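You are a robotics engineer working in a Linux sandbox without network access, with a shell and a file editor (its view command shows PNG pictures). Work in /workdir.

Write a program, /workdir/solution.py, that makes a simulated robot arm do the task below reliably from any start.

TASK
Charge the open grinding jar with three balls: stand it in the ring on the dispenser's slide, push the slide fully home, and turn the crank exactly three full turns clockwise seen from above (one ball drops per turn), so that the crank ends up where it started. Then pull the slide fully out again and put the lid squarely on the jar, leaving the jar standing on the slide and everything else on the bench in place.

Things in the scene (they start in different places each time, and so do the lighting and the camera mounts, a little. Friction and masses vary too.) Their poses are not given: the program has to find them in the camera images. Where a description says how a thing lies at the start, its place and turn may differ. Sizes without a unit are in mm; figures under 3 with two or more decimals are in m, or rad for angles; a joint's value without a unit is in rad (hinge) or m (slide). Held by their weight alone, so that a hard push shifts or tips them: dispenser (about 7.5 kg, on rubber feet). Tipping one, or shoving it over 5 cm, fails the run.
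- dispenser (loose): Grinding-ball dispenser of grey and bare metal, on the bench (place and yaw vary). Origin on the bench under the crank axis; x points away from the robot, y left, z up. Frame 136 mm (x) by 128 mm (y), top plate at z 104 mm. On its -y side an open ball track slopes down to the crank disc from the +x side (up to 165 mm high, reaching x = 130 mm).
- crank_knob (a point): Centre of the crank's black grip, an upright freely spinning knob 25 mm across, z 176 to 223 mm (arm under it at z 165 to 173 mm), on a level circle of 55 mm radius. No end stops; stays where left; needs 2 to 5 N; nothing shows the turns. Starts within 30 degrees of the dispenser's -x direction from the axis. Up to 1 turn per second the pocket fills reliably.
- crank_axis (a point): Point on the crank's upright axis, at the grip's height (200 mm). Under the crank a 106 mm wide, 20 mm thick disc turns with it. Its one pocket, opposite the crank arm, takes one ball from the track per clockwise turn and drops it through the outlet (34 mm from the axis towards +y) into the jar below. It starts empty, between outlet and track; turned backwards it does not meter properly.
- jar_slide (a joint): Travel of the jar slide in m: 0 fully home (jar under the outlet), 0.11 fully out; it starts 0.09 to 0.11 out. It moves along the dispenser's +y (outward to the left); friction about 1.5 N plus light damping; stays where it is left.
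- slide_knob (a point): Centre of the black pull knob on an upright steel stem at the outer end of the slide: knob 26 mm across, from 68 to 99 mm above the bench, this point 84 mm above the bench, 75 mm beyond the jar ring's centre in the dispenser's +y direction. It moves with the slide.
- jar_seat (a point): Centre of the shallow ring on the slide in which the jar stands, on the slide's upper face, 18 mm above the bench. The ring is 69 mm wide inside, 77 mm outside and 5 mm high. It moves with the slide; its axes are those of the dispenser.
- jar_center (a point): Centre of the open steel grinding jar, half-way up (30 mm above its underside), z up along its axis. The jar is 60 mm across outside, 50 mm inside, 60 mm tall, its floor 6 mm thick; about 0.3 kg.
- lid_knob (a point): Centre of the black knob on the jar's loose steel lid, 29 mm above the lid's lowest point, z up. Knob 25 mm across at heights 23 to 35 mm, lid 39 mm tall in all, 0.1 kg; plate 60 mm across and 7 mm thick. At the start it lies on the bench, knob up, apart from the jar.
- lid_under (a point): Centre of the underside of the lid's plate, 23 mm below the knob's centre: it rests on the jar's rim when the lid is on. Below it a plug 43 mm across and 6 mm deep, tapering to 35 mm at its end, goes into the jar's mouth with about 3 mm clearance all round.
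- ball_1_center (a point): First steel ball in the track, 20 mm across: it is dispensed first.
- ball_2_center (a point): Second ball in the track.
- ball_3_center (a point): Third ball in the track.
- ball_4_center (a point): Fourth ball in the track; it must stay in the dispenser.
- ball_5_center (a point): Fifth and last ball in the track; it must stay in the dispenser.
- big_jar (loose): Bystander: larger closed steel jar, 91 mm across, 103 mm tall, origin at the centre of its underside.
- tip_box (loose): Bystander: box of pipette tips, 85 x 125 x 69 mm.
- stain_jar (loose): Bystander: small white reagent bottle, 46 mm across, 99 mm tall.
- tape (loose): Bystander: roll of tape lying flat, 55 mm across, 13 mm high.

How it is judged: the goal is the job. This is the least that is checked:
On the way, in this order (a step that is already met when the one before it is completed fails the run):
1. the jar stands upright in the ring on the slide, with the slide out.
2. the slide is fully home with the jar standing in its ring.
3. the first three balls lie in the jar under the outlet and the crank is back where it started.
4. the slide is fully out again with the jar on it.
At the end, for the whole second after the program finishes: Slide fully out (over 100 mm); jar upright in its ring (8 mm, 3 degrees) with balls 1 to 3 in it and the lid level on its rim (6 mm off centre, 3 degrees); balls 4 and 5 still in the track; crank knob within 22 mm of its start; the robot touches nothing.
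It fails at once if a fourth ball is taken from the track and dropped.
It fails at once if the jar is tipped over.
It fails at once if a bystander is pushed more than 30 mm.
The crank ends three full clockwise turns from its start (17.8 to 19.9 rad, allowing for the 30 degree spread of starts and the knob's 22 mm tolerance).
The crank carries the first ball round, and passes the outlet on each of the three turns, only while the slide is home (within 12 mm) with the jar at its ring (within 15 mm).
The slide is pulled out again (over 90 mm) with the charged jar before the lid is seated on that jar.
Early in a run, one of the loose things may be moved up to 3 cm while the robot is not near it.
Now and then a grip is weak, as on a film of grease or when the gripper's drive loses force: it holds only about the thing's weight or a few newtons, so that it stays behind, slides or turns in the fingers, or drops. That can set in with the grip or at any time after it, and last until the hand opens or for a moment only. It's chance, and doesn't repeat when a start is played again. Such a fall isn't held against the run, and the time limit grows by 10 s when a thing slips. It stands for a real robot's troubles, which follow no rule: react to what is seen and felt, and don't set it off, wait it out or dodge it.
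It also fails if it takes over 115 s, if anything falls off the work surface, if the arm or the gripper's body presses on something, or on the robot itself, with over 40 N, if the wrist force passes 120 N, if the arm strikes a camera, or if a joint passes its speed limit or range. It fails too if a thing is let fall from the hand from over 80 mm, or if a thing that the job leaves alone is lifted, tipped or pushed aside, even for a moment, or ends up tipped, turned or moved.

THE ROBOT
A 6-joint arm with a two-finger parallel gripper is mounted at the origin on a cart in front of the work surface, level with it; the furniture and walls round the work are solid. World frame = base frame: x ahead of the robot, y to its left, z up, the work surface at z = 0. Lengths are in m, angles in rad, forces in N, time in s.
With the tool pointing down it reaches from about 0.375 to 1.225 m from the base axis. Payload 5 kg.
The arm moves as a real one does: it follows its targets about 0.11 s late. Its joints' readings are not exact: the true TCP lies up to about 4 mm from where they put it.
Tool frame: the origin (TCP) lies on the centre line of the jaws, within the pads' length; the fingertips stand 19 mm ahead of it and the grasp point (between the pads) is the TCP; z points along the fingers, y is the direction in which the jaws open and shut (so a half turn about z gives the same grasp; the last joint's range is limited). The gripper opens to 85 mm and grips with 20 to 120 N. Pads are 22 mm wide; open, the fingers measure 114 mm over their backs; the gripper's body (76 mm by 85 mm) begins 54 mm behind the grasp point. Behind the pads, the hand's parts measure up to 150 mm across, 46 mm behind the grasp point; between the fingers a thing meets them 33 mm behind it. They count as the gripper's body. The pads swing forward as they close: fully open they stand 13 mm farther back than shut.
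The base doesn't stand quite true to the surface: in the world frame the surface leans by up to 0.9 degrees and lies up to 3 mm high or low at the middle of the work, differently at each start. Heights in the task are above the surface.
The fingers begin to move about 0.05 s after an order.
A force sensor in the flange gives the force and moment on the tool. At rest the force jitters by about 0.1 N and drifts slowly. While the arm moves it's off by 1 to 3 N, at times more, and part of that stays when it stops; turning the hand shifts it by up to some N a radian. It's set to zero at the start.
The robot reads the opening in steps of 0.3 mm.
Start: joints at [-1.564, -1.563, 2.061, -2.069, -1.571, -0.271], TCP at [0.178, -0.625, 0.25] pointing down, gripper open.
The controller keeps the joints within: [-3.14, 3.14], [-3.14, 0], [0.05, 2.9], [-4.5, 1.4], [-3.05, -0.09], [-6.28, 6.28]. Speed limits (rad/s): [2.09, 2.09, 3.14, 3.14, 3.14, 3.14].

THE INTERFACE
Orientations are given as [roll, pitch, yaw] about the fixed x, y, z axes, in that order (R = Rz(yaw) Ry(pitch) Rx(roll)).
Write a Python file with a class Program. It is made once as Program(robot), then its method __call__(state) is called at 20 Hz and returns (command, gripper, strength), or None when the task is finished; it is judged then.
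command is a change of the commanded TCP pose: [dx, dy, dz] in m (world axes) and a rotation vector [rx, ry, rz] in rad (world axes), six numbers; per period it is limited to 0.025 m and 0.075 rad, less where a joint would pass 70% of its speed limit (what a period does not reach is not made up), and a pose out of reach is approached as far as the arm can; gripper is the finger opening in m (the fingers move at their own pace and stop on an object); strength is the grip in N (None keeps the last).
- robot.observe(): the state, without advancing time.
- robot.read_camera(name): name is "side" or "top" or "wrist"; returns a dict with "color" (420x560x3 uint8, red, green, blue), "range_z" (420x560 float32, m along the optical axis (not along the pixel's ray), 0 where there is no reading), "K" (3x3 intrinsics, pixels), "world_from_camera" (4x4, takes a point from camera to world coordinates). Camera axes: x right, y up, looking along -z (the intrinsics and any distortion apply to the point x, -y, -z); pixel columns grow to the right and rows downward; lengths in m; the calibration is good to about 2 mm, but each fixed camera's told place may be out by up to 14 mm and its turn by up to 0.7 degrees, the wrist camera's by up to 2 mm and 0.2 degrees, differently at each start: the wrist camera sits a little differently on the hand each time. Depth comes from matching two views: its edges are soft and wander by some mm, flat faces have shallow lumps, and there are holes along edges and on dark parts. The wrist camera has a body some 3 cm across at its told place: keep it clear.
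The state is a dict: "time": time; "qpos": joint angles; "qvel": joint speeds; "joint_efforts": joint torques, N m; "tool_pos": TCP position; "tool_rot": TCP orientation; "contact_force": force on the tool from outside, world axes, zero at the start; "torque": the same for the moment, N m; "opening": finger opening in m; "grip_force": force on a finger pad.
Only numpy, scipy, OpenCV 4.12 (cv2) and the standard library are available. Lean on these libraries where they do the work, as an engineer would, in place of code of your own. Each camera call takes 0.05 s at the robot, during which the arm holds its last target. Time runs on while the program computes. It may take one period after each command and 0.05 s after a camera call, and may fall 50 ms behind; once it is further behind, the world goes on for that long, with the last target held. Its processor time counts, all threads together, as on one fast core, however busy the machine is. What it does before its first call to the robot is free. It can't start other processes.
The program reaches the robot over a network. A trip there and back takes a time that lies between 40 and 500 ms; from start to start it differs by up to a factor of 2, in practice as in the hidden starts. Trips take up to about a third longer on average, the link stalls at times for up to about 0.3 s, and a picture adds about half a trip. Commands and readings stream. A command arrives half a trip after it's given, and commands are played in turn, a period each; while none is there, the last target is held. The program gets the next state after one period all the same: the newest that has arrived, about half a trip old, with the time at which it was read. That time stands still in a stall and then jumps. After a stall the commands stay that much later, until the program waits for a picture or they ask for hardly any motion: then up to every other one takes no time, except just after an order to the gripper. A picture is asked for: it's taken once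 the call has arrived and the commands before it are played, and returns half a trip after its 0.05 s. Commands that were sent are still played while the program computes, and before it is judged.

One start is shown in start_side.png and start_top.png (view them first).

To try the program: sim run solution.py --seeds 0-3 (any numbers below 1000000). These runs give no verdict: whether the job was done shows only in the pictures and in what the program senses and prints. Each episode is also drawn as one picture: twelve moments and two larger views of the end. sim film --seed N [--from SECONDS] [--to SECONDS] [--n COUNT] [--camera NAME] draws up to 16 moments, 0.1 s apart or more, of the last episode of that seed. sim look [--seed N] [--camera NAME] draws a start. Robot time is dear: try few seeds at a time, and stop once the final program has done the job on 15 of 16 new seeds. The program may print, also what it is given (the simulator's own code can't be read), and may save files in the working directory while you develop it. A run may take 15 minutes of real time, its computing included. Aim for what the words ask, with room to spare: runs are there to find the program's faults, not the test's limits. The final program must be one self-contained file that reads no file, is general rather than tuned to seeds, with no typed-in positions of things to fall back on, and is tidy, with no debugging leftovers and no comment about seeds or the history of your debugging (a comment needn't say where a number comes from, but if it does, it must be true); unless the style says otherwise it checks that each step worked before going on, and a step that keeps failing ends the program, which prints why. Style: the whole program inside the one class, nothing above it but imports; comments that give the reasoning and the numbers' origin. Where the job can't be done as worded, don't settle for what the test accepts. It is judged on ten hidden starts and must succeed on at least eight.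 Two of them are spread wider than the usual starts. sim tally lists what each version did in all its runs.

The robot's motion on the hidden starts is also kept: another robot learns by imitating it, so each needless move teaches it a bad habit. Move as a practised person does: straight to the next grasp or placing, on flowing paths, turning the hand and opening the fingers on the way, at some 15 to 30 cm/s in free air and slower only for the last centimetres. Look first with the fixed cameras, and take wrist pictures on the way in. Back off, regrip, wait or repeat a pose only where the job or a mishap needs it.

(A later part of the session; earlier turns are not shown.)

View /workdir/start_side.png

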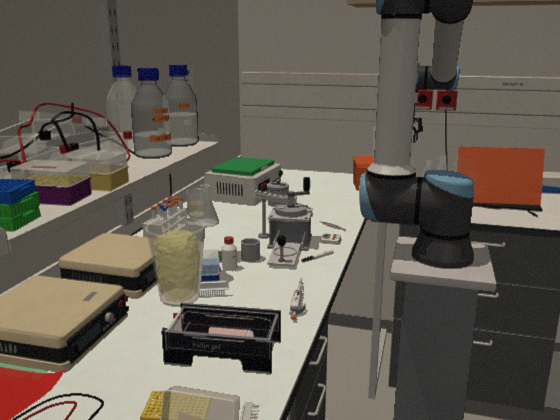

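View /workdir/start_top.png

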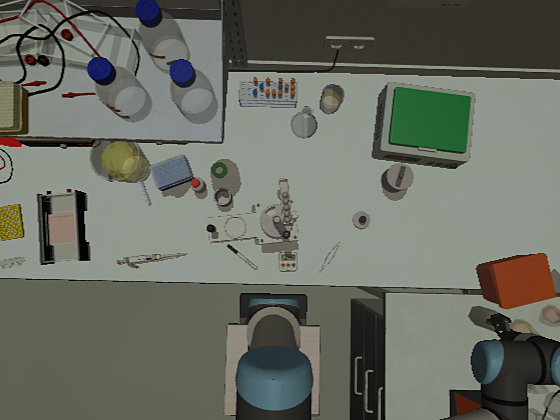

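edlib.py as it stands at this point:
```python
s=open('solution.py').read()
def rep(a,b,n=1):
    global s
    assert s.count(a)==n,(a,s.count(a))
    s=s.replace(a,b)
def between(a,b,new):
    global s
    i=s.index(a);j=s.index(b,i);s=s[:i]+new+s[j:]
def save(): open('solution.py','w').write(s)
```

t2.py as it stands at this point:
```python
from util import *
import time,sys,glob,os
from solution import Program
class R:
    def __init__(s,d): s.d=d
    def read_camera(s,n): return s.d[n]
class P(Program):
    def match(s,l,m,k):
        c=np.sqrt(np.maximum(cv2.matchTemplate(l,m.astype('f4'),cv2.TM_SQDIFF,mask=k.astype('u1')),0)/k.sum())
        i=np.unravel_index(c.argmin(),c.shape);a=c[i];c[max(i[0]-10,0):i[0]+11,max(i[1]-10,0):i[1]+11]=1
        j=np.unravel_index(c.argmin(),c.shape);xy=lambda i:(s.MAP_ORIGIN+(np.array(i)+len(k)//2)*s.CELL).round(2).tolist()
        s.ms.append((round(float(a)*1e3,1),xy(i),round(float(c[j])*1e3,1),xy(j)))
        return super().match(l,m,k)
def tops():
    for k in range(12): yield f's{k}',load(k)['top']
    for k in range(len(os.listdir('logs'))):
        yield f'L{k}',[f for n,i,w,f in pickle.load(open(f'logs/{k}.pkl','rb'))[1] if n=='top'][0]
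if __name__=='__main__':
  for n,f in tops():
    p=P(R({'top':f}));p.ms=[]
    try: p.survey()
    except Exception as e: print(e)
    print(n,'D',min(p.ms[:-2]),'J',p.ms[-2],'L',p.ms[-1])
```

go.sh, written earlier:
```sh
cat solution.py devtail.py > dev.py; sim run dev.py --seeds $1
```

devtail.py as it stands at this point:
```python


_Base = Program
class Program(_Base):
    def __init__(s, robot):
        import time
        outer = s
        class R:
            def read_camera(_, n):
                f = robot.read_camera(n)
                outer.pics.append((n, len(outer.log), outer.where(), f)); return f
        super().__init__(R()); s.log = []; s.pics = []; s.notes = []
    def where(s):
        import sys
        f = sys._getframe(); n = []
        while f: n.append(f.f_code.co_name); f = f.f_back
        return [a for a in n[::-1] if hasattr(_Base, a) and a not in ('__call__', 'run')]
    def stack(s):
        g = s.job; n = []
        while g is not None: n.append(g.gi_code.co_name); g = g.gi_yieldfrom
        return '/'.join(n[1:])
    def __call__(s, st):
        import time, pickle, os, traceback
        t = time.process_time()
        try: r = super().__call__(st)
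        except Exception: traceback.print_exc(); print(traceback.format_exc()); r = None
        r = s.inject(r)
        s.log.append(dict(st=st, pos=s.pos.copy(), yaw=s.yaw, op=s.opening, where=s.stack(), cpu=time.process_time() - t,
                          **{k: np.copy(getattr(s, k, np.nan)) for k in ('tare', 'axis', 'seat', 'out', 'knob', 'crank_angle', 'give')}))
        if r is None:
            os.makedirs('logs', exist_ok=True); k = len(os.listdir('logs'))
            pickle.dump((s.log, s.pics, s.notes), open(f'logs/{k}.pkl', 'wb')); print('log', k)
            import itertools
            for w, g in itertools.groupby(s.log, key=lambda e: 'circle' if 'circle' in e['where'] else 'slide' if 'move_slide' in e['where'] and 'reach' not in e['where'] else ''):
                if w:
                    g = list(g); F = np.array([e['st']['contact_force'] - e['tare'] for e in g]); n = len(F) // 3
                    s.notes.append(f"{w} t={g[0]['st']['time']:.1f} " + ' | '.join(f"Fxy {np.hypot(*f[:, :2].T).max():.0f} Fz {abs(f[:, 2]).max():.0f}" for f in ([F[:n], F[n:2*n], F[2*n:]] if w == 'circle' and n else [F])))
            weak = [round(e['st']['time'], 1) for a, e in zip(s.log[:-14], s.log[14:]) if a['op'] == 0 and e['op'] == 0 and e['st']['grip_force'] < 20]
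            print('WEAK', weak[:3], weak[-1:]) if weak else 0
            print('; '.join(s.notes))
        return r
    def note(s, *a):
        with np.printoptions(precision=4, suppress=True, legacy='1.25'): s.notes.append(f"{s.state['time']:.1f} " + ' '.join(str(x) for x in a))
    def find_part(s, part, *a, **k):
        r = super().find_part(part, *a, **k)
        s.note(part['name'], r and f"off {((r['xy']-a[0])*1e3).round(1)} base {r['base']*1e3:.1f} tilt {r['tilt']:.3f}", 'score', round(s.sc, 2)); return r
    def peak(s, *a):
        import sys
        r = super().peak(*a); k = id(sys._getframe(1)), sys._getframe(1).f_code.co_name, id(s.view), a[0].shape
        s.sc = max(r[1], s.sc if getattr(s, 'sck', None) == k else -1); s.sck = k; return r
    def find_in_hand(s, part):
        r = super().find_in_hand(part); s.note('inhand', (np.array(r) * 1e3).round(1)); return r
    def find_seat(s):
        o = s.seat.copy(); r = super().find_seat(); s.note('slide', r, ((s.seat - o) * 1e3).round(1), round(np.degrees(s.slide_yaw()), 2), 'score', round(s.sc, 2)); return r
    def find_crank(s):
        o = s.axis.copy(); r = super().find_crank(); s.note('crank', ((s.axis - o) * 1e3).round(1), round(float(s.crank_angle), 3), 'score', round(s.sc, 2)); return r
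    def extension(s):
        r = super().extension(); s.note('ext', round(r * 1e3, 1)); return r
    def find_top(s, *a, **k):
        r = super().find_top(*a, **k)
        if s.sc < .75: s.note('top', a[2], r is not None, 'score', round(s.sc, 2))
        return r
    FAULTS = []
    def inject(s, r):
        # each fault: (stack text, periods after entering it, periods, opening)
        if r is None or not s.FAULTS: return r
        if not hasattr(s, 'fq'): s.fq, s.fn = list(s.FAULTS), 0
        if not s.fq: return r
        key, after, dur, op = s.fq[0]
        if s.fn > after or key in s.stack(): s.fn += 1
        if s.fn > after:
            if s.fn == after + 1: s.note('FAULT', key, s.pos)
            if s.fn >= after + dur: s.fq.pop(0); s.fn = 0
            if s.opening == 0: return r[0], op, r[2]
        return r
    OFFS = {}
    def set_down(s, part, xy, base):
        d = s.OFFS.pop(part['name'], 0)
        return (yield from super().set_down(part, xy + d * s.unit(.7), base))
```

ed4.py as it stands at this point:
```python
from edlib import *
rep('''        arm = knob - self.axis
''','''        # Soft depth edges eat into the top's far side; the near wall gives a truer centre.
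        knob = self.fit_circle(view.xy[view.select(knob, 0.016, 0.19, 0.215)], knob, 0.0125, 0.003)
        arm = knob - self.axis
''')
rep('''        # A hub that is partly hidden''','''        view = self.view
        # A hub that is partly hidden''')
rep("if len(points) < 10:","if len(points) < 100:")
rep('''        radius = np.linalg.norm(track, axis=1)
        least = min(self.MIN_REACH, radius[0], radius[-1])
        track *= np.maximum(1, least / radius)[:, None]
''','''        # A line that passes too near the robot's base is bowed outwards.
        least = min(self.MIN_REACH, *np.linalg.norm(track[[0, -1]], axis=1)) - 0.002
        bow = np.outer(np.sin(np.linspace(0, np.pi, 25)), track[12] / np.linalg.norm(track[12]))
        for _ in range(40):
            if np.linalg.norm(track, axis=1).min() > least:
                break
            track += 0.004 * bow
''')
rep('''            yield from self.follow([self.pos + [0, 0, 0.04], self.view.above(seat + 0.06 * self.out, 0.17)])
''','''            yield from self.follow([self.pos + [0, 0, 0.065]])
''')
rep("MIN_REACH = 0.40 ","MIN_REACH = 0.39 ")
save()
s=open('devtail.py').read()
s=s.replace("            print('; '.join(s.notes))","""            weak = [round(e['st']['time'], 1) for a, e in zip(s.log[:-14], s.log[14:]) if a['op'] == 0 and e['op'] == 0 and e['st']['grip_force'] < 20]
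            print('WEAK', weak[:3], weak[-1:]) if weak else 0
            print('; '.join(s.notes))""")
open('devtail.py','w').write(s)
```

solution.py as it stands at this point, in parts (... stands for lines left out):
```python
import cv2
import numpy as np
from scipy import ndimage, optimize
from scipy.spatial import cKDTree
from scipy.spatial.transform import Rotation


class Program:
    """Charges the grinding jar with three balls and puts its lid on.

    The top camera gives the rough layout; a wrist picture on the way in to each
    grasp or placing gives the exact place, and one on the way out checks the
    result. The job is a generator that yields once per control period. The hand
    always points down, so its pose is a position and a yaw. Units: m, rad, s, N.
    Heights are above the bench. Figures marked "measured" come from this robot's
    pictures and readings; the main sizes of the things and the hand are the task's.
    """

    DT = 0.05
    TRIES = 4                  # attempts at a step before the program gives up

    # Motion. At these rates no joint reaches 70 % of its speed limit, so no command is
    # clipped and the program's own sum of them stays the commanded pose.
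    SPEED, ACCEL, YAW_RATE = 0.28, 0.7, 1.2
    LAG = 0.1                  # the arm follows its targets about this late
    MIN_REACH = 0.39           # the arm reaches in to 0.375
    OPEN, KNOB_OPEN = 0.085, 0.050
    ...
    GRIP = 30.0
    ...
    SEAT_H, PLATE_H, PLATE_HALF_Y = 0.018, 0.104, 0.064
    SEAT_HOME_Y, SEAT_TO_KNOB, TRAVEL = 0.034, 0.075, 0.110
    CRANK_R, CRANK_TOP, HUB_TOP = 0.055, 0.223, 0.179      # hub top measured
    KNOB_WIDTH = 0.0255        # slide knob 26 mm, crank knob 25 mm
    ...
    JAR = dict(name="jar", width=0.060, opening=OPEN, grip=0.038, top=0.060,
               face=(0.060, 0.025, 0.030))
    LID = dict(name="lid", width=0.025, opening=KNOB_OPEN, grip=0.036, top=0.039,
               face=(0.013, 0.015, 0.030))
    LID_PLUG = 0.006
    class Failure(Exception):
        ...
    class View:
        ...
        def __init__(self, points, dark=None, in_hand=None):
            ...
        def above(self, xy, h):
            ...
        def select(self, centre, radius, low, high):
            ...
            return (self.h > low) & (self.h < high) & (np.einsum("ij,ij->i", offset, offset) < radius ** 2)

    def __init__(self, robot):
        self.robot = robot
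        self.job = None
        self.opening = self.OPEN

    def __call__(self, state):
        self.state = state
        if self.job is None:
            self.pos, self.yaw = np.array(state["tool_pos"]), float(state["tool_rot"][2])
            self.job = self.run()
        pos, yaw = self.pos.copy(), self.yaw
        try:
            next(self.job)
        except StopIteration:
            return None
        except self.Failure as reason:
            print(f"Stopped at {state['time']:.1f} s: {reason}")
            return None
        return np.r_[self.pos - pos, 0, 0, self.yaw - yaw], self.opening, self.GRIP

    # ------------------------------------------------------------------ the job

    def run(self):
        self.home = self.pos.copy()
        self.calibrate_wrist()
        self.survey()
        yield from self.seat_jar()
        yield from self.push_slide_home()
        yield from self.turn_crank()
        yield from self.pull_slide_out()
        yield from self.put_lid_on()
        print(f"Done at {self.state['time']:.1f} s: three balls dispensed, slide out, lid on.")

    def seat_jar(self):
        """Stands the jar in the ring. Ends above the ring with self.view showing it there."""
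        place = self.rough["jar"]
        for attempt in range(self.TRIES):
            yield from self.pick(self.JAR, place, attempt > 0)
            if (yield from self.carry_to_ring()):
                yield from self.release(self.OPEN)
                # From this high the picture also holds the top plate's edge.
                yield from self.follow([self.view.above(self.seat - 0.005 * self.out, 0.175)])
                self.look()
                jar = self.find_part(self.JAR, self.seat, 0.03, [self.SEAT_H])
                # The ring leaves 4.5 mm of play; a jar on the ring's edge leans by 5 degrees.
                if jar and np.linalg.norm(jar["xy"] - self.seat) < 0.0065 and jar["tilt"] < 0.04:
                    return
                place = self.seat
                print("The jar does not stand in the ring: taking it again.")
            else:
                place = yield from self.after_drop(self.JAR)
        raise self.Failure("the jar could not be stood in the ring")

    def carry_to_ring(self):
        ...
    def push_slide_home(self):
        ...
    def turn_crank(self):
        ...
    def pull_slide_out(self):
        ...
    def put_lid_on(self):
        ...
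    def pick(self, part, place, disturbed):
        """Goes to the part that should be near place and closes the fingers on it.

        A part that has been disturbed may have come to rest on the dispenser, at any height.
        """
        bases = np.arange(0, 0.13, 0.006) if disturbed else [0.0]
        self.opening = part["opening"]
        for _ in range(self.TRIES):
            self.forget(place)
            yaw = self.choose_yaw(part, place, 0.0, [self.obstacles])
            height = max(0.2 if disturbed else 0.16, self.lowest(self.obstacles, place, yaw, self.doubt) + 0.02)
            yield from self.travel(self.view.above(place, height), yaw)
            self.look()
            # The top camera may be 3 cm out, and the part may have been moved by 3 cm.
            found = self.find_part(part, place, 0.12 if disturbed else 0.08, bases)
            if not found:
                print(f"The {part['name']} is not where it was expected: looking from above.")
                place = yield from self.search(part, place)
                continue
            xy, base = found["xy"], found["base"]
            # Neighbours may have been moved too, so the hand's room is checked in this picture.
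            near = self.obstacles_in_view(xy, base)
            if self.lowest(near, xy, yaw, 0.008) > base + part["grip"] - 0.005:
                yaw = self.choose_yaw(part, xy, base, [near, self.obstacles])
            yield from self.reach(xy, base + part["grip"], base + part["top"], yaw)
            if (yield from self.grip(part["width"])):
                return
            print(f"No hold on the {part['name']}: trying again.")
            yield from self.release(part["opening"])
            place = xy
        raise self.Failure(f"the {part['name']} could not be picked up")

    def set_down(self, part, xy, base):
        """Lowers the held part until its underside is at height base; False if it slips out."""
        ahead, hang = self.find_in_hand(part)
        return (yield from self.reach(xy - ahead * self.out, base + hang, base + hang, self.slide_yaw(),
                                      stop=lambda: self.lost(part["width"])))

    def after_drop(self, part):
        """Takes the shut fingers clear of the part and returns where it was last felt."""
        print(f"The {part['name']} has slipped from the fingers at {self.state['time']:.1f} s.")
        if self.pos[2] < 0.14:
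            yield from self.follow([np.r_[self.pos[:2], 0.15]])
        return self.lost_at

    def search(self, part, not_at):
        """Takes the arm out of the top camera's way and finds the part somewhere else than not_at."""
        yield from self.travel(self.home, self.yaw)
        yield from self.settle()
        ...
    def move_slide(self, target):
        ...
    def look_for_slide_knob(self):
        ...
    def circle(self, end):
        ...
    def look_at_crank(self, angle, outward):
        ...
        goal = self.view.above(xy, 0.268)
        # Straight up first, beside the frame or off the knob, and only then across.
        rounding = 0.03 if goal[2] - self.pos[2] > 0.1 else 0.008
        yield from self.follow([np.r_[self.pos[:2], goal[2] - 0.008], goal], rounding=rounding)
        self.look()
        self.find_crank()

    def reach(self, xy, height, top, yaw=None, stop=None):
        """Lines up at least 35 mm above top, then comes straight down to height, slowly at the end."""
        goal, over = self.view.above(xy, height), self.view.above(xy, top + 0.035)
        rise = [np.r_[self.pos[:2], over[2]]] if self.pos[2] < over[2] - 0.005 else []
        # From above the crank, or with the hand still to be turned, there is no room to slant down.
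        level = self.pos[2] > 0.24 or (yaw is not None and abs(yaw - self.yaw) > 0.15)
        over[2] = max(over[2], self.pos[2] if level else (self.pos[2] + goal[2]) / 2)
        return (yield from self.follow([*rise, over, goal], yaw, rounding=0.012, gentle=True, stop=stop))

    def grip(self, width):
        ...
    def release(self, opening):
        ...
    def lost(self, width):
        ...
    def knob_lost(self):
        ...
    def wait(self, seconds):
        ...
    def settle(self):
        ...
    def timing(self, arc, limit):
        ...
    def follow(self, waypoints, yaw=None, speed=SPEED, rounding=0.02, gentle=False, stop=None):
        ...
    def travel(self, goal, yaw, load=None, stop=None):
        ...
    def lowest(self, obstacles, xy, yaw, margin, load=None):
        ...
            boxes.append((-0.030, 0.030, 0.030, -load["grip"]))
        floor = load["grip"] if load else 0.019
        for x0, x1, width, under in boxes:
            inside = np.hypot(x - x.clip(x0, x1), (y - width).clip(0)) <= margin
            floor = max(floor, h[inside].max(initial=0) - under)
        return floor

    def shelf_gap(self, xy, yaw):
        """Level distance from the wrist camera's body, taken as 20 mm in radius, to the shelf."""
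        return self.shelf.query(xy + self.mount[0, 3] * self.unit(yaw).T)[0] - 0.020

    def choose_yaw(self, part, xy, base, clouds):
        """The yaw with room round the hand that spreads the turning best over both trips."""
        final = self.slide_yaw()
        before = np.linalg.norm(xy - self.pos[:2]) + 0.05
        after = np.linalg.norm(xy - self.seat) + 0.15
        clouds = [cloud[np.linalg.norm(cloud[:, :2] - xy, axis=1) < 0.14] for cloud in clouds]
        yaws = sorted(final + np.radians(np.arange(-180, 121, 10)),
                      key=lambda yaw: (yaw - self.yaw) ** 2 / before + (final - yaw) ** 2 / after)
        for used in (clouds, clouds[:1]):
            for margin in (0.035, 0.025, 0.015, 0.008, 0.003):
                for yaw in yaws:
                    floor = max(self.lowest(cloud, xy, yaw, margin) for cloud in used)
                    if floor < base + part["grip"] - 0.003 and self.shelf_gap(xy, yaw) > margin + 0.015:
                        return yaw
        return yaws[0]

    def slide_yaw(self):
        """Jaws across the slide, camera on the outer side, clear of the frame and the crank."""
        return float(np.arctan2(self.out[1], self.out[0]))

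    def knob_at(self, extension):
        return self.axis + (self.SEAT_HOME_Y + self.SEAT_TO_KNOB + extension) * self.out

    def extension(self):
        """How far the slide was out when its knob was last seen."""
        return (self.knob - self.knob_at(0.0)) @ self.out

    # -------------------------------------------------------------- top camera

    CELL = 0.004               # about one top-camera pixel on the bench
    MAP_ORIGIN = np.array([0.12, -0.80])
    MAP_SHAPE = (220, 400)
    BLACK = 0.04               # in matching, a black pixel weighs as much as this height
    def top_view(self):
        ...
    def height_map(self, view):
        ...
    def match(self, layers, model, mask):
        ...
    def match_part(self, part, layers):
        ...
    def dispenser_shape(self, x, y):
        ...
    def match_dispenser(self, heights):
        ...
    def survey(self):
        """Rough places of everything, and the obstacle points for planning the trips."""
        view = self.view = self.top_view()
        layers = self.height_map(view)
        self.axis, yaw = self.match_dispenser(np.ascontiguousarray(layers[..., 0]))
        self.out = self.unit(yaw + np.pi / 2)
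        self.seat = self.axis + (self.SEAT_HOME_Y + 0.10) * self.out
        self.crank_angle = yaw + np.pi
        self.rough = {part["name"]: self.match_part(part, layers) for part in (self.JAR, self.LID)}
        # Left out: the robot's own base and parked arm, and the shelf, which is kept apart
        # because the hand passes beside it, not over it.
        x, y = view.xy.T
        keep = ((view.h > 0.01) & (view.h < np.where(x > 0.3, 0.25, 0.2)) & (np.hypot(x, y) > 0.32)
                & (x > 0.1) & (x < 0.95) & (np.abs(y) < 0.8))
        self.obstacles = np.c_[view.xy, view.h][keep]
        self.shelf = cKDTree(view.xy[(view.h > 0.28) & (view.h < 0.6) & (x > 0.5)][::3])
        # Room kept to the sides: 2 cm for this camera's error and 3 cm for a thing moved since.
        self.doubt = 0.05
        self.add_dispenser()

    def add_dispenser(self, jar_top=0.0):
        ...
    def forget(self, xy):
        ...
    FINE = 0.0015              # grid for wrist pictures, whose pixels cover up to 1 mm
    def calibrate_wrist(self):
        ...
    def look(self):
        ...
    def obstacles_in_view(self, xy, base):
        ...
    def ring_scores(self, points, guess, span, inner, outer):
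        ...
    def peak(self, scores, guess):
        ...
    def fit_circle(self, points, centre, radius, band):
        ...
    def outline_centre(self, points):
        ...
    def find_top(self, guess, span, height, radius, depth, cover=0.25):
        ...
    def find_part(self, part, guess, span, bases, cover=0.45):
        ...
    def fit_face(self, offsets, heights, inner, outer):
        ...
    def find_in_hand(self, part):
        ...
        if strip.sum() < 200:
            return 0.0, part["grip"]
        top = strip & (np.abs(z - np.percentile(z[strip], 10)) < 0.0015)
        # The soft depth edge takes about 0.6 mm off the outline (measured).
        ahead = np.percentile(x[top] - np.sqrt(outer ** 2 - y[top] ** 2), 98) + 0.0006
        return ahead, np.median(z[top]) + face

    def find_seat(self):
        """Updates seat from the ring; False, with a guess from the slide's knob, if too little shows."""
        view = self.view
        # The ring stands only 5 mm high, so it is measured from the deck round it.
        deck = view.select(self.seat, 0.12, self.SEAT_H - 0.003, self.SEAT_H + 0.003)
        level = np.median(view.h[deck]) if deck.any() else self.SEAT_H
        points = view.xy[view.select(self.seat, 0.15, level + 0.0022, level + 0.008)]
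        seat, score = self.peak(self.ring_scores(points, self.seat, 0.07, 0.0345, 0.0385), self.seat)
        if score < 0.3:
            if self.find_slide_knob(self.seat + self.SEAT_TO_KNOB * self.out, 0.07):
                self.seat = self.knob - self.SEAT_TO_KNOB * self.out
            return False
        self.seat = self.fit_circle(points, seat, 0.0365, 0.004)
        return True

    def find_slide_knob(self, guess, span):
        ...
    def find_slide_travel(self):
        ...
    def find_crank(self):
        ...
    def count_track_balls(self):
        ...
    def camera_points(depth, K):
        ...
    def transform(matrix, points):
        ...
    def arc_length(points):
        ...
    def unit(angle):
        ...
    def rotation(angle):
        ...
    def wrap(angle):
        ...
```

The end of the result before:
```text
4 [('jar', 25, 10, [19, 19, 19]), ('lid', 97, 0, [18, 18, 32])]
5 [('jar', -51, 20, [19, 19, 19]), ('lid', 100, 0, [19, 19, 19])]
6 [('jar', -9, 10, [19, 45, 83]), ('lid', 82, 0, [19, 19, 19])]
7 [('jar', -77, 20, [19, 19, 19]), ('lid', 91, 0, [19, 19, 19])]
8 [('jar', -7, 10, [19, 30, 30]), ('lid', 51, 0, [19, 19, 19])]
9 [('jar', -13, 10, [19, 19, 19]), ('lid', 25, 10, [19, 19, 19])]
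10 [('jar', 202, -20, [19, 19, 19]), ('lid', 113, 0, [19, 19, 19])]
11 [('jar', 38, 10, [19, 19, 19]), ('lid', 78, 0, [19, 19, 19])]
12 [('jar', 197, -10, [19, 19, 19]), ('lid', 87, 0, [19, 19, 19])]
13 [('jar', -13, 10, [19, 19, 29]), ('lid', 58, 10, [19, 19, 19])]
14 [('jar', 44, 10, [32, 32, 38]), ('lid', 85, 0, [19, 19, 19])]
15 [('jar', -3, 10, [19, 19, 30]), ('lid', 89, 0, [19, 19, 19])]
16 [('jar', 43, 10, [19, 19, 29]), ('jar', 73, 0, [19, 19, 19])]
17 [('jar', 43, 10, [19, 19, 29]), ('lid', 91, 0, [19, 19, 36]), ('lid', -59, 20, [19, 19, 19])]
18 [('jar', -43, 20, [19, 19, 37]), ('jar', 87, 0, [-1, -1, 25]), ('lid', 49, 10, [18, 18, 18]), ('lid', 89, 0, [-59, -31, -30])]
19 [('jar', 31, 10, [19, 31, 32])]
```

```bash
cd /workdir; export OPENBLAS_NUM_THREADS=1; cat > ed9.py <<'E'
from edlib import *
between("    def choose_yaw","    def slide_yaw",'''    def choose_yaw(self, part, xy, base, clouds):
        """The yaw for grasping a round part: little turning, shared between both trips, and room all round.

        clouds are obstacle points, the most trusted first.
        """
        final = self.slide_yaw()
        before = np.linalg.norm(xy - self.pos[:2]) + 0.05
        after = np.linalg.norm(xy - self.seat) + 0.15
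        clouds = [cloud[np.linalg.norm(cloud[:, :2] - xy, axis=1) < 0.14] for cloud in clouds]

        def crowding(cloud, yaw):
            # On the scale of the turning cost, 3 is worth some 45 degrees more and 15 some 100.
            for margin, price in ((0.035, 0), (0.025, 1), (0.015, 3), (0.008, 15), (0.003, 50)):
                if (self.lowest(cloud, xy, yaw, margin) < base + part["grip"] - 0.003
                        and self.shelf_gap(xy, yaw) > margin + 0.015):
                    return price
            return 150

        def cost(yaw):
            turning = (yaw - self.yaw) ** 2 / before + (final - yaw) ** 2 / after
            return turning + sum(crowding(cloud, yaw) * 0.1 ** rank for rank, cloud in enumerate(clouds))

        return float(min(final + np.radians(np.arange(-200, 151, 10)), key=cost))

''')
save()
E
python3 ed9.py; cat > t9.py <<'E'
from t2 import *
for n,f in tops():
    d={'top':f,'wrist':load(0)['wrist']};p=Program(R(d));p.state=load(0)['st'];p.pos=p.state['tool_pos'].copy();p.yaw=-1.293;p.calibrate_wrist();p.survey();o=[]
    for part in (p.JAR,p.LID):
        xy=p.rough[part['name']];p.forget(xy);p.opening=part['opening'];t=time.process_time();y=p.choose_yaw(part,xy,0,[p.obstacles]);t=time.process_time()-t
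        room=max([m for m in (3,8,15,25,35) if p.lowest(p.obstacles,xy,y,m*1e-3)<part['grip']-.003],default=0)
        o.append((xy.round(2).tolist(),round(np.degrees(y)),room,round(t,2),round(float(p.shelf_gap(xy,y)),2)));p.pos=np.r_[p.seat+.075*p.out,.17];p.yaw=p.slide_yaw();p.add_dispenser(.078)
    print(n,o)
E
python3 t9.py
```

```text
s0 [([0.43, -0.33], 3, 35, 0.0, 0.5), ([0.47, 0.29], 113, 35, 0.0, 0.24)]
s1 [([0.51, -0.31], -8, 35, 0.01, 0.45), ([0.54, 0.25], 62, 25, 0.01, 0.08)]
s2 [([0.4, -0.27], 0, 35, 0.0, 0.47), ([0.47, 0.27], 90, 35, 0.0, 0.21)]
s3 [([0.49, -0.48], -6, 35, 0.0, 0.48), ([0.5, 0.23], 44, 25, 0.01, 0.12)]
s4 [([0.4, -0.31], -4, 35, 0.0, 0.5), ([0.46, 0.33], 96, 35, 0.0, 0.21)]
s5 [([0.58, -0.27], 39, 15, 0.01, 0.37), ([0.46, 0.19], 99, 35, 0.01, 0.22)]
s6 [([0.39, -0.47], -23, 35, 0.0, 0.59), ([0.52, 0.31], 107, 25, 0.01, 0.16)]
s7 [([0.54, 0.17], 41, 25, 0.01, 0.08), ([0.53, -0.39], 121, 35, 0.01, 0.51)]
s8 [([0.46, 0.33], 29, 35, 0.0, 0.15), ([0.48, -0.46], 99, 35, 0.0, 0.57)]
s9 [([0.52, 0.2], 92, 25, 0.01, 0.17), ([0.4, -0.34], 102, 35, 0.0, 0.52)]
s10 [([0.36, 0.25], 46, 35, 0.0, 0.26), ([0.4, -0.35], 96, 35, 0.0, 0.51)]
s11 [([0.42, 0.21], -2, 35, 0.01, 0.16), ([0.4, -0.48], 78, 35, 0.0, 0.6)]
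L0 [([0.43, -0.33], 3, 35, 0.0, 0.5), ([0.47, 0.29], 113, 35, 0.01, 0.24)]
L1 [([0.58, -0.27], 39, 15, 0.01, 0.36), ([0.46, 0.19], 99, 35, 0.01, 0.22)]
L2 [([0.59, 0.23], -9, 15, 0.02, 0.03), ([0.49, -0.34], 81, 35, 0.0, 0.46)]
L3 [([0.6, 0.38], -77, 15, 0.02, 0.05), ([0.41, -0.33], 93, 35, 0.0, 0.49)]
L4 [([0.45, 0.29], 25, 35, 0.0, 0.16), ([0.61, -0.29], 95, 25, 0.01, 0.37)]
L5 [([0.58, -0.27], 39, 15, 0.01, 0.36), ([0.46, 0.19], 99, 35, 0.01, 0.22)]
L6 [([0.59, 0.23], -9, 15, 0.02, 0.03), ([0.49, -0.34], 81, 35, 0.01, 0.46)]
L7 [([0.6, 0.38], -77, 15, 0.03, 0.05), ([0.41, -0.33], 93, 35, 0.0, 0.49)]
L8 [([0.37, -0.44], -7, 35, 0.0, 0.6), ([0.45, 0.38], 93, 35, 0.0, 0.22)]
L9 [([0.38, -0.41], -13, 35, 0.0, 0.58), ([0.49, 0.23], 47, 25, 0.01, 0.13)]
L10 [([0.62, 0.27], 72, 15, 0.03, 0.04), ([0.59, -0.29], 112, 25, 0.02, 0.4)]
L11 [([0.52, 0.26], 38, 35, 0.01, 0.11), ([0.52, -0.43], 78, 35, 0.01, 0.51)]
L12 [([0.52, 0.38], 37, 25, 0.01, 0.1), ([0.4, -0.32], 87, 35, 0.0, 0.47)]
L13 [([0.38, -0.36], -13, 35, 0.01, 0.55), ([0.52, 0.26], 87, 25, 0.01, 0.14)]
L14 [([0.36, 0.22], 44, 35, 0.01, 0.25), ([0.55, -0.38], 84, 35, 0.01, 0.47)]
L15 [([0.42, -0.31], -3, 35, 0.0, 0.49), ([0.44, 0.21], 87, 35, 0.0, 0.21)]
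L16 [([0.42, 0.2], 43, 35, 0.0, 0.22), ([0.54, -0.26], 93, 35, 0.01, 0.37)]
L17 [([0.42, 0.2], 43, 35, 0.0, 0.22), ([0.54, -0.26], 93, 35, 0.0, 0.37)]
L18 [([0.62, -0.26], 47, 15, 0.02, 0.33), ([0.56, 0.3], 57, 25, 0.01, 0.08)]
L19 [([0.42, 0.17], 31, 35, 0.01, 0.21), ([0.59, -0.34], 121, 15, 0.04, 0.43)]
```

```bash
cd /workdir; cat > ed10.py <<'E'
from edlib import *
rep('''            if self.lowest(near, xy, yaw, 0.008) > base + part["grip"] - 0.005:''','''            if self.lowest(near, xy, yaw, 0.008) > base + part["grip"] - 0.003 or self.shelf_gap(xy, yaw) < 0.015:''')
save()
E
python3 ed10.py; sh go.sh 88-88; sh go.sh 128-128; sh go.sh 19-19; sh go.sh 117-117
```

```text
seed 88: stopped at 28.96 s: the arm or the gripper's body pressed on something with over 40 N (arm wrist2 on shelf_2_c0) (28.96 s, 0.47 s of it while the program computed)
  peaks (forces smoothed over 0.04 s; joint_speed as a share of its limit): {'wrist_N': 18.5, 'joint_speed': 0.22}
seed 88 drawn, picture: /workdir/pics/film_34_88.png
1 run
seed 128: stopped at 4.63 s: the force at the wrist passed 120 N (4.63 s, 0.28 s of it while the program computed)
  peaks (forces smoothed over 0.04 s; joint_speed as a share of its limit): {'wrist_N': 122.09, 'joint_speed': 0.23}
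seed 128 drawn, picture: /workdir/pics/film_35_128.png
1 run
seed 19: ran (42.98 s, 0.19 s of it while the program computed)
  peaks (forces smoothed over 0.04 s; joint_speed as a share of its limit): {'wrist_N': 34.85, 'joint_speed': 0.39}
  printed:
    Done at 41.1 s: three balls dispensed, slide out, lid on.
    log 20
    4.9 jar off [-15.4 -12.2] base -1.0 tilt 0.005 score 0.81; 9.2 slide True [-15.9 -18.1] 102.0 score 0.56; 9.2 inhand [-1.8 39. ]; 11.8 jar off [-1.6  1.3] base 17.5 tilt 0.005 score 0.95; 13.8 ext 93.5; 16.6 crank [-0.7  0.3] 3.15 score 0.88; 16.6 ext -1.1; 25.9 crank [-0.   0.1] -15.676 score 0.89; 28.7 ext -1.2; 30.8 ext 108.7; 30.8 jar off [-1.3  2.3] base 17.0 tilt 0.005 score 0.91; 33.9 lid off [-43.5 -13.1] base -0.0 tilt 0.002 score 0.94; 39.0 jar off [ 1.2 -0.7] base 17.6 tilt 0.008 score 0.63; 39.0 inhand [-0.4 36.5]; 41.1 lid off [-0.5 -0.6] base 71.8 tilt 0.001 score 0.93; slide t=13.3 Fxy 11 Fz 20; circle t=18.6 Fxy 8 Fz 16 | Fxy 5 Fz 8 | Fxy 5 Fz 3; slide t=28.2 Fxy 5 Fz 7
seed 19 drawn, picture: /workdir/pics/film_36_19.png
1 run
seed 117: ran (47.16 s, 0.47 s of it while the program computed)
  peaks (forces smoothed over 0.04 s; joint_speed as a share of its limit): {'wrist_N': 18.89, 'joint_speed': 0.48}
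  printed:
    The jar has slipped from the fingers at 7.3 s.
    The lid has slipped from the fingers at 37.8 s.
    Done at 45.5 s: three balls dispensed, slide out, lid on.
    log 21
    WEAK [6.9, 6.9, 7.0] [38.2]
    4.6 jar off [ 1.2 -9.3] base -0.3 tilt 0.005 score 0.93; 7.8 jar off [-0.4 -0.2] base -0.4 tilt 0.003 score 0.9; 11.7 slide True [-0.3  4.4] 75.0 score 0.63; 11.7 inhand [ 0.4 38. ]; 14.2 jar off [-0.8  0.7] base 17.8 tilt 0.002 score 0.96; 16.2 ext 101.3; 19.0 crank [0.2 1.2] 3.361 score 0.93; 19.0 ext -0.6; 28.0 crank [ 0.5 -0.9] -15.495 score 0.92; 30.6 ext 0.1; 32.7 ext 109.0; 32.7 jar off [-0.5  1.6] base 17.5 tilt 0.019 score 0.7; 35.3 lid off [ 10.7 -21.7] base 0.0 tilt 0.001 score 0.95; 38.8 lid off [0.1 1. ] base -0.0 tilt 0.004 score 0.97; 43.4 jar off [ 0.8 -1. ] base 18.0 tilt 0.008 score 0.63; 43.4 inhand [ 0.2 35.6]; 45.5 lid off [-0.4 -0.6] base 72.3 tilt 0.001 score 0.92; slide t=15.7 Fxy 12 Fz 15; circle t=20.7 Fxy 9 Fz 9 | Fxy 8 Fz 5 | Fxy 5 Fz 5; slide t=30.1 Fxy 10 Fz 10
seed 117 drawn, picture: /workdir/pics/film_37_117.png
1 run
```

```bash
cd /workdir; sim film --seed 128 --from 2.6 --to 4.7 --n 12 --camera wrist
```

View /workdir/pics/film_35_128.png

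View /workdir/pics/film_34_88.png

```text
picture: /workdir/pics/part_2_128.png
```

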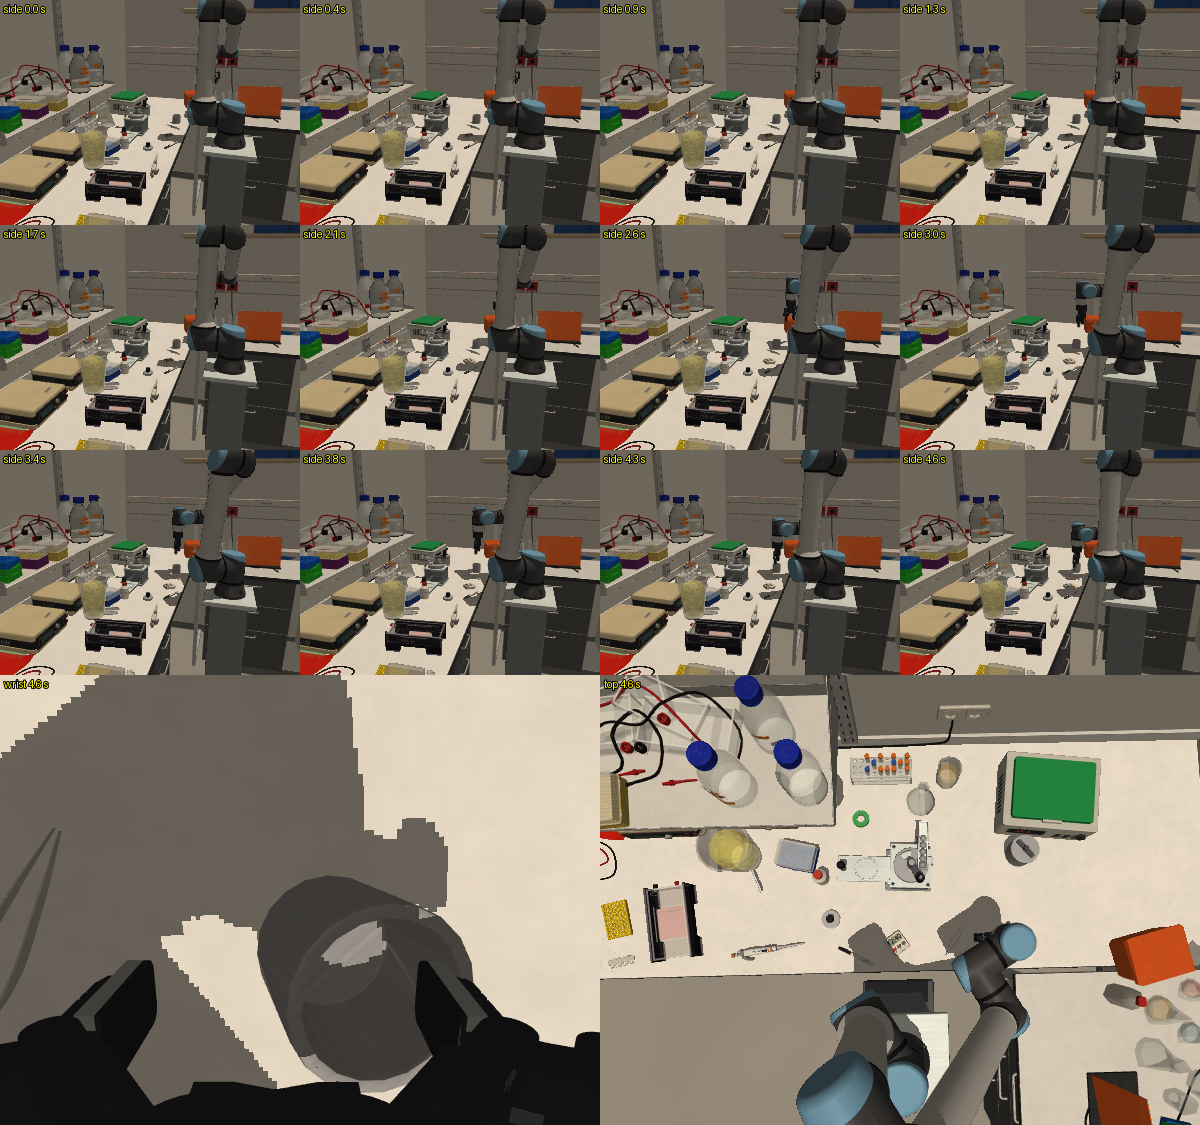

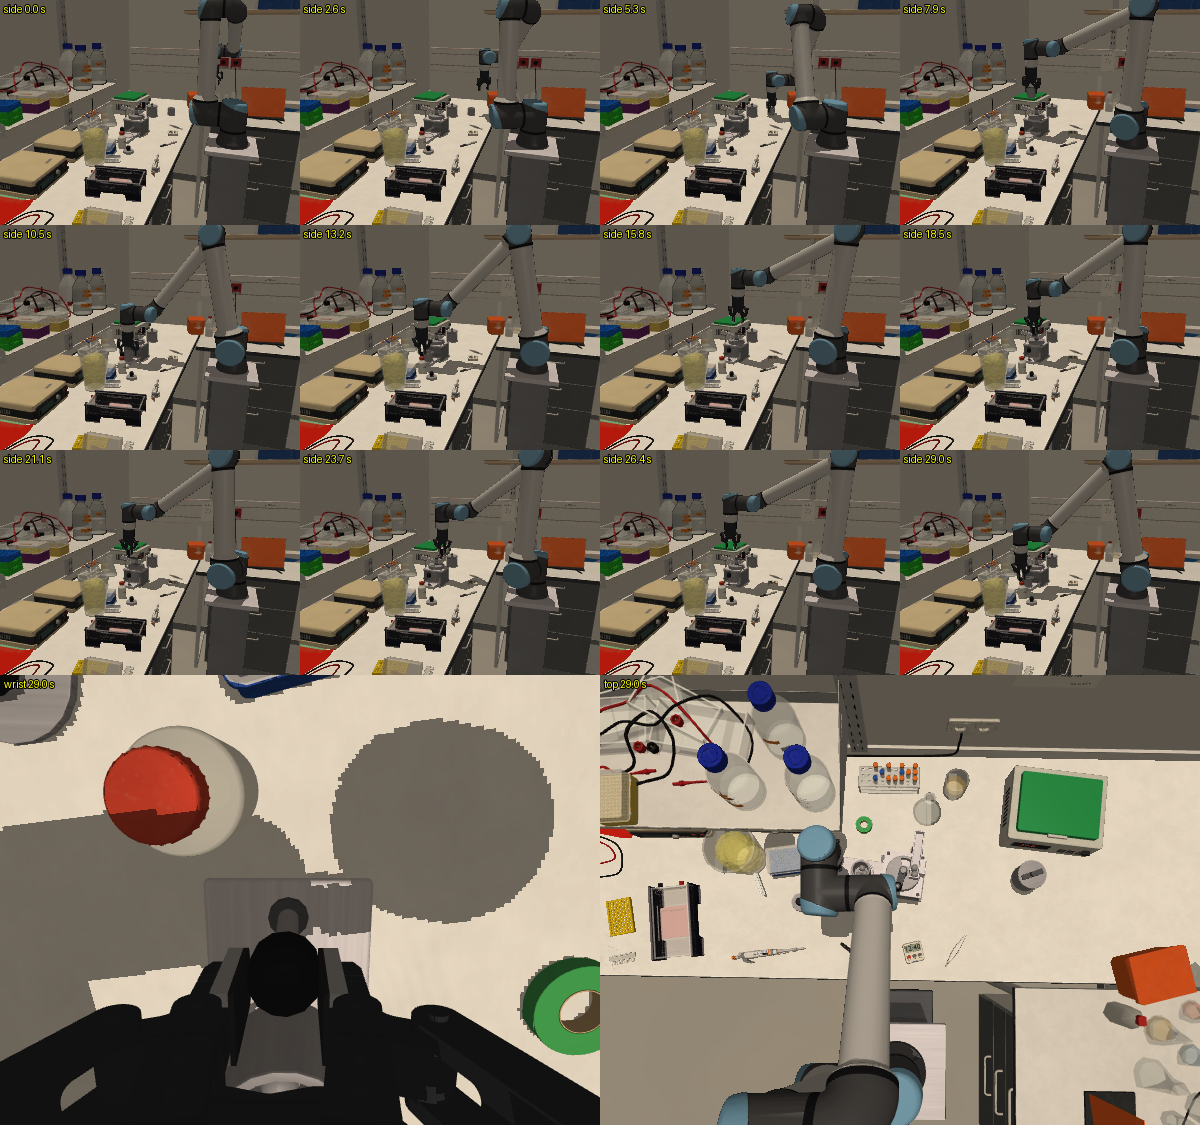

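View /workdir/pics/part_2_128.png

```bash
cd /workdir; sim film --seed 128 --from 0.5 --to 4.6 --n 16 --camera top
```

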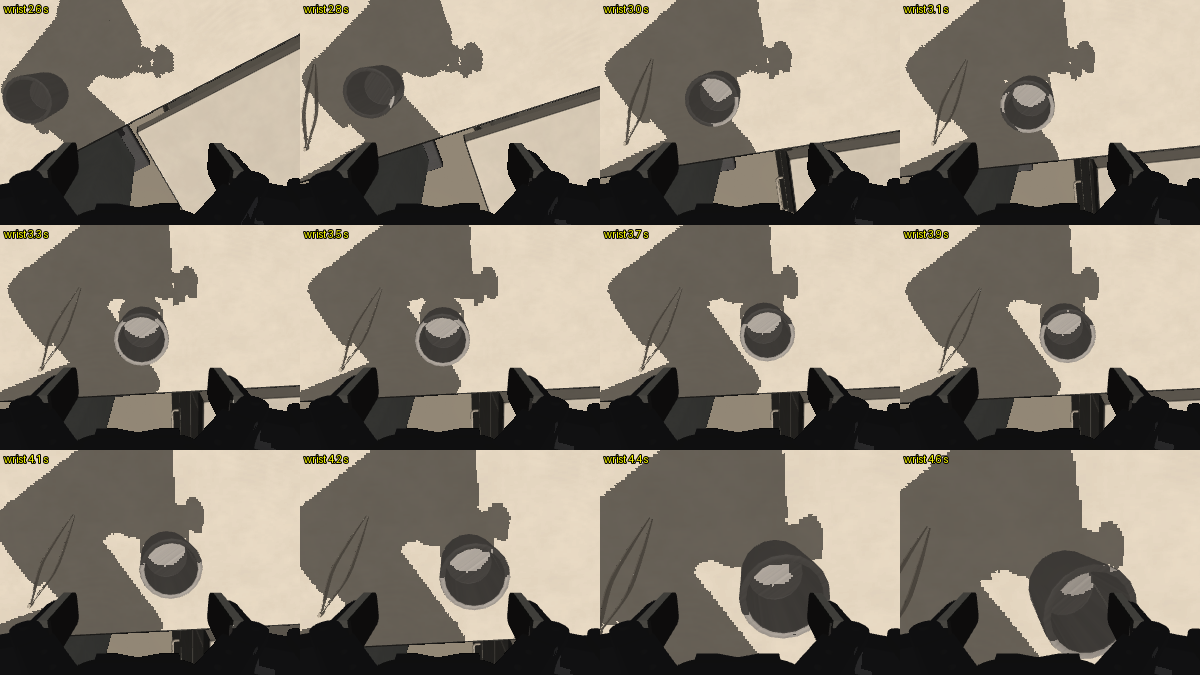

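```text
picture: /workdir/pics/part_3_128.png
```

```bash
cd /workdir; export OPENBLAS_NUM_THREADS=1; cat > ed11.py <<'E'
from edlib import *
rep("from scipy.spatial import cKDTree\n","")
rep('''The hand
    always points down, so its pose is a position and a yaw.''','''The hand
    points down, except right beside the shelf, so its pose is a position and a yaw.
   ''')
rep("a yaw.\n    Units: m, rad, s, N.\n    Heights","a yaw.\n    Units: m, rad, s, N. Heights")
between('''    The top camera gives''','''    DT = 0.05''','''    The top camera gives the rough layout; a wrist picture on the way in to each
    grasp or placing gives the exact place, and one on the way out checks the
    result. The job is a generator that yields once per control period. It sets a
    position and a yaw: the hand points down, except right beside the shelf.

    Units: m, rad, s, N; heights are above the bench. The main sizes of the things
    and the hand are the task's; figures marked "measured" come from this robot's
    pictures and readings.
    """

''')
between("    def __call__","    # ------------------------------------------------------------------ the job",'''    def __call__(self, state):
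        self.state = state
        if self.job is None:
            self.pos, self.yaw = np.array(state["tool_pos"]), float(state["tool_rot"][2])
            self.job = self.run()
        position, orientation = self.target()
        try:
            next(self.job)
        except StopIteration:
            return None
        except self.Failure as reason:
            print(f"Stopped at {state['time']:.1f} s: {reason}")
            return None
        self.lean_from_shelf()
        new_position, new_orientation = self.target()
        command = np.r_[new_position - position, (new_orientation * orientation.inv()).as_rotvec()]
        return command, self.opening, self.GRIP

    def target(self):
        """The commanded TCP position and turn. The hand leans about the fingertips' hold."""
        tilt = Rotation.from_rotvec([-self.lean[1], self.lean[0], 0])
        pivot = np.array([0, 0, 0.015])
        return self.pos - pivot + tilt.apply(pivot), tilt * Rotation.from_euler("z", self.yaw)

''')
rep("        self.opening = self.OPEN\n\n    def __call__","        self.opening = self.OPEN\n        self.lean = np.zeros(2)\n\n    def __call__")
between("    def shelf_gap","    def choose_yaw",'''    def shelf_gap(self, xy, yaw):
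        """Level distance from the wrist camera's body, taken as 20 mm in radius, to the shelf."""
        camera = xy + self.mount[0, 3] * self.unit(yaw).T
        return np.linalg.norm((self.shelf - camera).clip(0), axis=-1) - 0.020

    def lean_from_shelf(self):
        """Leans the hand just enough to keep the wrist off the shelf, when the work lies near it.

        The wrist, some 50 mm in radius, passes the shelf about 0.24 m above the TCP; 28 mm
        more allow for the top camera's error. The rate leaves room for YAW_RATE in a command.
        """
        towards = (self.shelf - self.pos[:2]).clip(0) + 1e-6
        gap = np.linalg.norm(towards)
        change = -towards / gap * np.clip((0.078 - gap) / 0.24, 0, 0.28) - self.lean
        self.lean += change * min(1, 0.7 * self.DT / (np.linalg.norm(change) + 1e-9))

''')
rep('''        self.shelf = cKDTree(view.xy[(view.h > 0.28) & (view.h < 0.6) & (x > 0.5)][::3])
''','''        # The shelf reaches over the bench from the back left; its near corner says where.
        overhead = view.xy[(view.h > 0.28) & (view.h < 0.45) & (x > 0.5) & (x < 0.9) & (np.abs(y) < 0.4)]
        self.shelf = np.percentile(overhead, 1, axis=0) if len(overhead) > 200 else np.array([9.0, 9.0])
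''')
between("        bases = np.arange(0, 0.13","    def set_down",'''        bases = np.arange(0, 0.13, 0.006) if disturbed else [0.0]
        # Early in the run a thing may be moved until the hand is right by it, so the last
        # look at the jar is taken with the fingertips just over its rim.
        early = part is self.JAR and not disturbed
        close = part["top"] + 0.035
        self.opening = part["opening"]
        for attempt in range(self.TRIES):
            self.forget(place)
            yaw = self.choose_yaw(part, place, 0.0, [self.obstacles])
            floor = self.lowest(self.obstacles, place, yaw, self.doubt)
            # With nothing tall near by, that close look is the only one needed.
            direct = early and attempt == 0 and floor < 0.045
            height = close if direct else max(0.2 if disturbed else 0.16, floor + 0.02)
            yield from self.travel(self.view.above(place, height), yaw)
            self.look()
            # The top camera may be 3 cm out, and the part may have been moved by 3 cm.
            found = self.find_part(part, place, 0.12 if disturbed else 0.08, bases)
            if not found:
                print(f"The {part['name']} is not where it was expected.")
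                if not direct:
                    place = yield from self.search(part, place)
                continue
            xy, base = found["xy"], found["base"]
            # Neighbours may have been moved too, so the hand's room is checked in this picture.
            near = self.obstacles_in_view(xy, base)
            if self.lowest(near, xy, yaw, 0.008) > base + part["grip"] - 0.003 or self.shelf_gap(xy, yaw) < 0.015:
                yaw = self.choose_yaw(part, xy, base, [near, self.obstacles])
            if early and not direct:
                yield from self.reach(xy, close, part["top"], yaw, gentle=False)
                self.look()
                found = self.find_part(part, xy, 0.04, bases)
                if not found or np.linalg.norm(found["xy"] - xy) > 0.006:
                    print(f"The {part['name']} has been moved.")
                    place = found["xy"] if found else xy
                    continue
            yield from self.reach(xy, base + part["grip"], base + part["top"], yaw)
            if (yield from self.grip(part["width"])):
                return
            print(f"No hold on the {part['name']}: trying again.")
            yield from self.release(part["opening"])
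            place, early = xy, False
        raise self.Failure(f"the {part['name']} could not be picked up")

''')
rep("def reach(self, xy, height, top, yaw=None, stop=None):","def reach(self, xy, height, top, yaw=None, gentle=True, stop=None):")
rep("rounding=0.012, gentle=True, stop=stop","rounding=0.012, gentle=gentle, stop=stop")
rep("rise = [np.r_[self.pos[:2], over[2]]] if self.pos[2] < over[2] - 0.005 else []","rise = [np.r_[self.pos[:2], over[2]]] if self.pos[2] < over[2] - 0.015 else []")
rep("over[2] = max(over[2], self.pos[2] if level else (self.pos[2] + goal[2]) / 2)","if not rise:\n            over[2] = self.pos[2] if level else min(self.pos[2], max(over[2], (self.pos[2] + goal[2]) / 2))")
rep('"""Lines up at least 35 mm above top,','"""Lines up some 35 mm or more above top,')
rep("self.seat - 0.005 * self.out, 0.175","self.seat - 0.012 * self.out, 0.175")
between("                jar = self.find_part(self.JAR, self.seat, 0.03","                place = self.seat\n",'''                jar = self.find_part(self.JAR, self.seat, 0.03, [self.SEAT_H])
                if jar:
                    self.find_seat(jar["xy"])
                    # The ring leaves 4.5 mm of play; a jar on its edge is 5 mm high or leans by 5 degrees.
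                    if (np.linalg.norm(jar["xy"] - self.seat) < 0.0065 and jar["tilt"] < 0.04
                            and jar["base"] < self.SEAT_H + 0.003):
                        return
''')
rep("                place = self.seat\n",'                place = jar["xy"] if jar else self.seat\n')
rep('''    def find_seat(self):
        """Updates seat from the ring; False, with a guess from the slide's knob, if too little shows."""''','''    def find_seat(self, jar=None):
        """Updates seat from the ring; False, with a guess from the slide's knob, if too little shows."""''')
rep('''        seat, score = self.peak(self.ring_scores(points, self.seat, 0.07''','''        if jar is not None:
            # The foot of the jar's wall is as high as the ring.
            points = points[np.linalg.norm(points - jar, axis=1) > 0.032]
        seat, score = self.peak(self.ring_scores(points, self.seat, 0.07''')
save()
s=open('devtail.py').read()
s=s.replace("def find_seat(s)","def find_seat(s, *a)").replace("super().find_seat()","super().find_seat(*a)").replace("'give')","'lean', 'shelf')")
s=s.replace("            weak = [","            s.notes.append(f\"maxlean {max(np.linalg.norm(e['lean']) for e in s.log):.3f} shelf {s.shelf.round(3)}\")\n            weak = [")
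open('devtail.py','w').write(s)
E
python3 ed11.py; sh go.sh 88-88; sh go.sh 128-128; sh go.sh 31-31
```

```text
seed 88: ran (39.81 s, 0.38 s of it while the program computed)
  peaks (forces smoothed over 0.04 s; joint_speed as a share of its limit): {'wrist_N': 14.24, 'joint_speed': 0.32}
  printed:
    Done at 37.8 s: three balls dispensed, slide out, lid on.
    log 22
    2.6 jar off [-14.2  -3.1] base -0.5 tilt 0.005 score 0.98; 7.9 slide True [-21.6 -11. ] 84.0 score 0.54; 7.9 inhand [-0.4 38.7]; 10.5 jar off [-1.6  0.1] base 17.6 tilt 0.005 score 0.93; 10.5 slide True [-0.1 -0.3] 84.0 score 0.53; 12.6 ext 90.9; 15.3 crank [0.5 0.1] 2.849 score 0.89; 15.3 ext -0.7; 24.5 crank [-0.3 -0.1] -15.998 score 0.9; 27.3 ext -0.5; 29.5 ext 109.5; 29.5 jar off [-1.1  1.6] base 17.0 tilt 0.005 score 0.79; 31.8 lid off [-40.7  -1.5] base -0.1 tilt 0.001 score 0.99; 35.7 jar off [ 0.7 -1.3] base 17.7 tilt 0.007 score 0.56; 35.7 inhand [-0.2 36.6]; 37.8 lid off [-0.3 -0.6] base 71.9 tilt 0.002 score 0.93; slide t=12.0 Fxy 9 Fz 7; circle t=17.2 Fxy 7 Fz 13 | Fxy 5 Fz 7 | Fxy 5 Fz 5; slide t=26.9 Fxy 9 Fz 3; maxlean 0.085 shelf [0.706 0.158]
seed 88 drawn, picture: /workdir/pics/film_38_88.png
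1 run
seed 128: ran (39.3 s, 0.51 s of it while the program computed)
  peaks (forces smoothed over 0.04 s; joint_speed as a share of its limit): {'wrist_N': 11.78, 'joint_speed': 0.26}
  printed:
    Done at 37.4 s: three balls dispensed, slide out, lid on.
    log 23
    3.1 jar off [0.7 3.2] base -0.6 tilt 0.004 score 0.98; 7.8 slide True [-6.  16.4] 87.0 score 0.78; 7.8 inhand [-0.7 38.7]; 10.5 jar off [-1.   0.3] base 17.6 tilt 0.005 score 0.94; 10.5 slide True [-0.5 -0.2] 87.0 score 0.51; 12.6 ext 108.9; 15.5 crank [0.6 0.7] 3.581 score 0.89; 15.5 ext -0.4; 24.9 crank [ 0.7 -0.4] -15.264 score 0.89; 27.8 ext -0.0; 29.9 ext 108.9; 29.9 jar off [-0.3  1.9] base 17.0 tilt 0.006 score 0.76; 31.4 lid off [-2.9  2.5] base -0.0 tilt 0.001 score 0.97; 35.1 jar off [ 0.6 -1.5] base 17.8 tilt 0.009 score 0.54; 35.1 inhand [ 0.5 36.6]; 37.4 lid off [-0.5 -0.5] base 71.9 tilt 0.002 score 0.92; slide t=12.0 Fxy 7 Fz 9; circle t=17.6 Fxy 9 Fz 10 | Fxy 6 Fz 7 | Fxy 8 Fz 5; slide t=27.2 Fxy 5 Fz 3; maxlean 0.080 shelf [0.689 0.152]
seed 128 drawn, picture: /workdir/pics/film_39_128.png
1 run
seed 31: ran (41.75 s, 0.45 s of it while the program computed)
  peaks (forces smoothed over 0.04 s; joint_speed as a share of its limit): {'wrist_N': 11.38, 'joint_speed': 0.48}
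  printed:
    Done at 40.0 s: three balls dispensed, slide out, lid on.
    log 24
    4.6 jar off [-17.8  -2.1] base -0.7 tilt 0.007 score 0.94; 5.6 jar off [ 0.4 -0.1] base -0.6 tilt 0.006 score 0.97; 9.3 slide True [-21.    8.6] 81.0 score 0.64; 9.3 inhand [-0.1 38.1]; 12.0 jar off [-0.8  1.2] base 17.6 tilt 0.005 score 0.93; 12.0 slide True [-0.5 -0.1] 81.0 score 0.51; 14.0 ext 103.8; 16.9 crank [1.6 0.3] 3.102 score 0.89; 16.9 ext -0.6; 25.9 crank [-0.1  0.1] -15.732 score 0.86; 28.6 ext -0.6; 30.7 ext 109.1; 30.7 jar off [-0.5  2.8] base 17.0 tilt 0.004 score 0.84; 33.4 lid off [-0.  12.1] base -0.0 tilt 0.001 score 0.98; 37.9 jar off [ 0.9 -1.5] base 17.6 tilt 0.005 score 0.6; 37.9 inhand [ 0.2 36.5]; 40.0 lid off [-0.6 -0.4] base 71.9 tilt 0.001 score 0.93; slide t=13.5 Fxy 8 Fz 10; circle t=18.7 Fxy 7 Fz 8 | Fxy 7 Fz 5 | Fxy 5 Fz 4; slide t=28.1 Fxy 10 Fz 7; maxlean 0.000 shelf [0.707 0.152]
seed 31 drawn, picture: /workdir/pics/film_40_31.png
1 run
```

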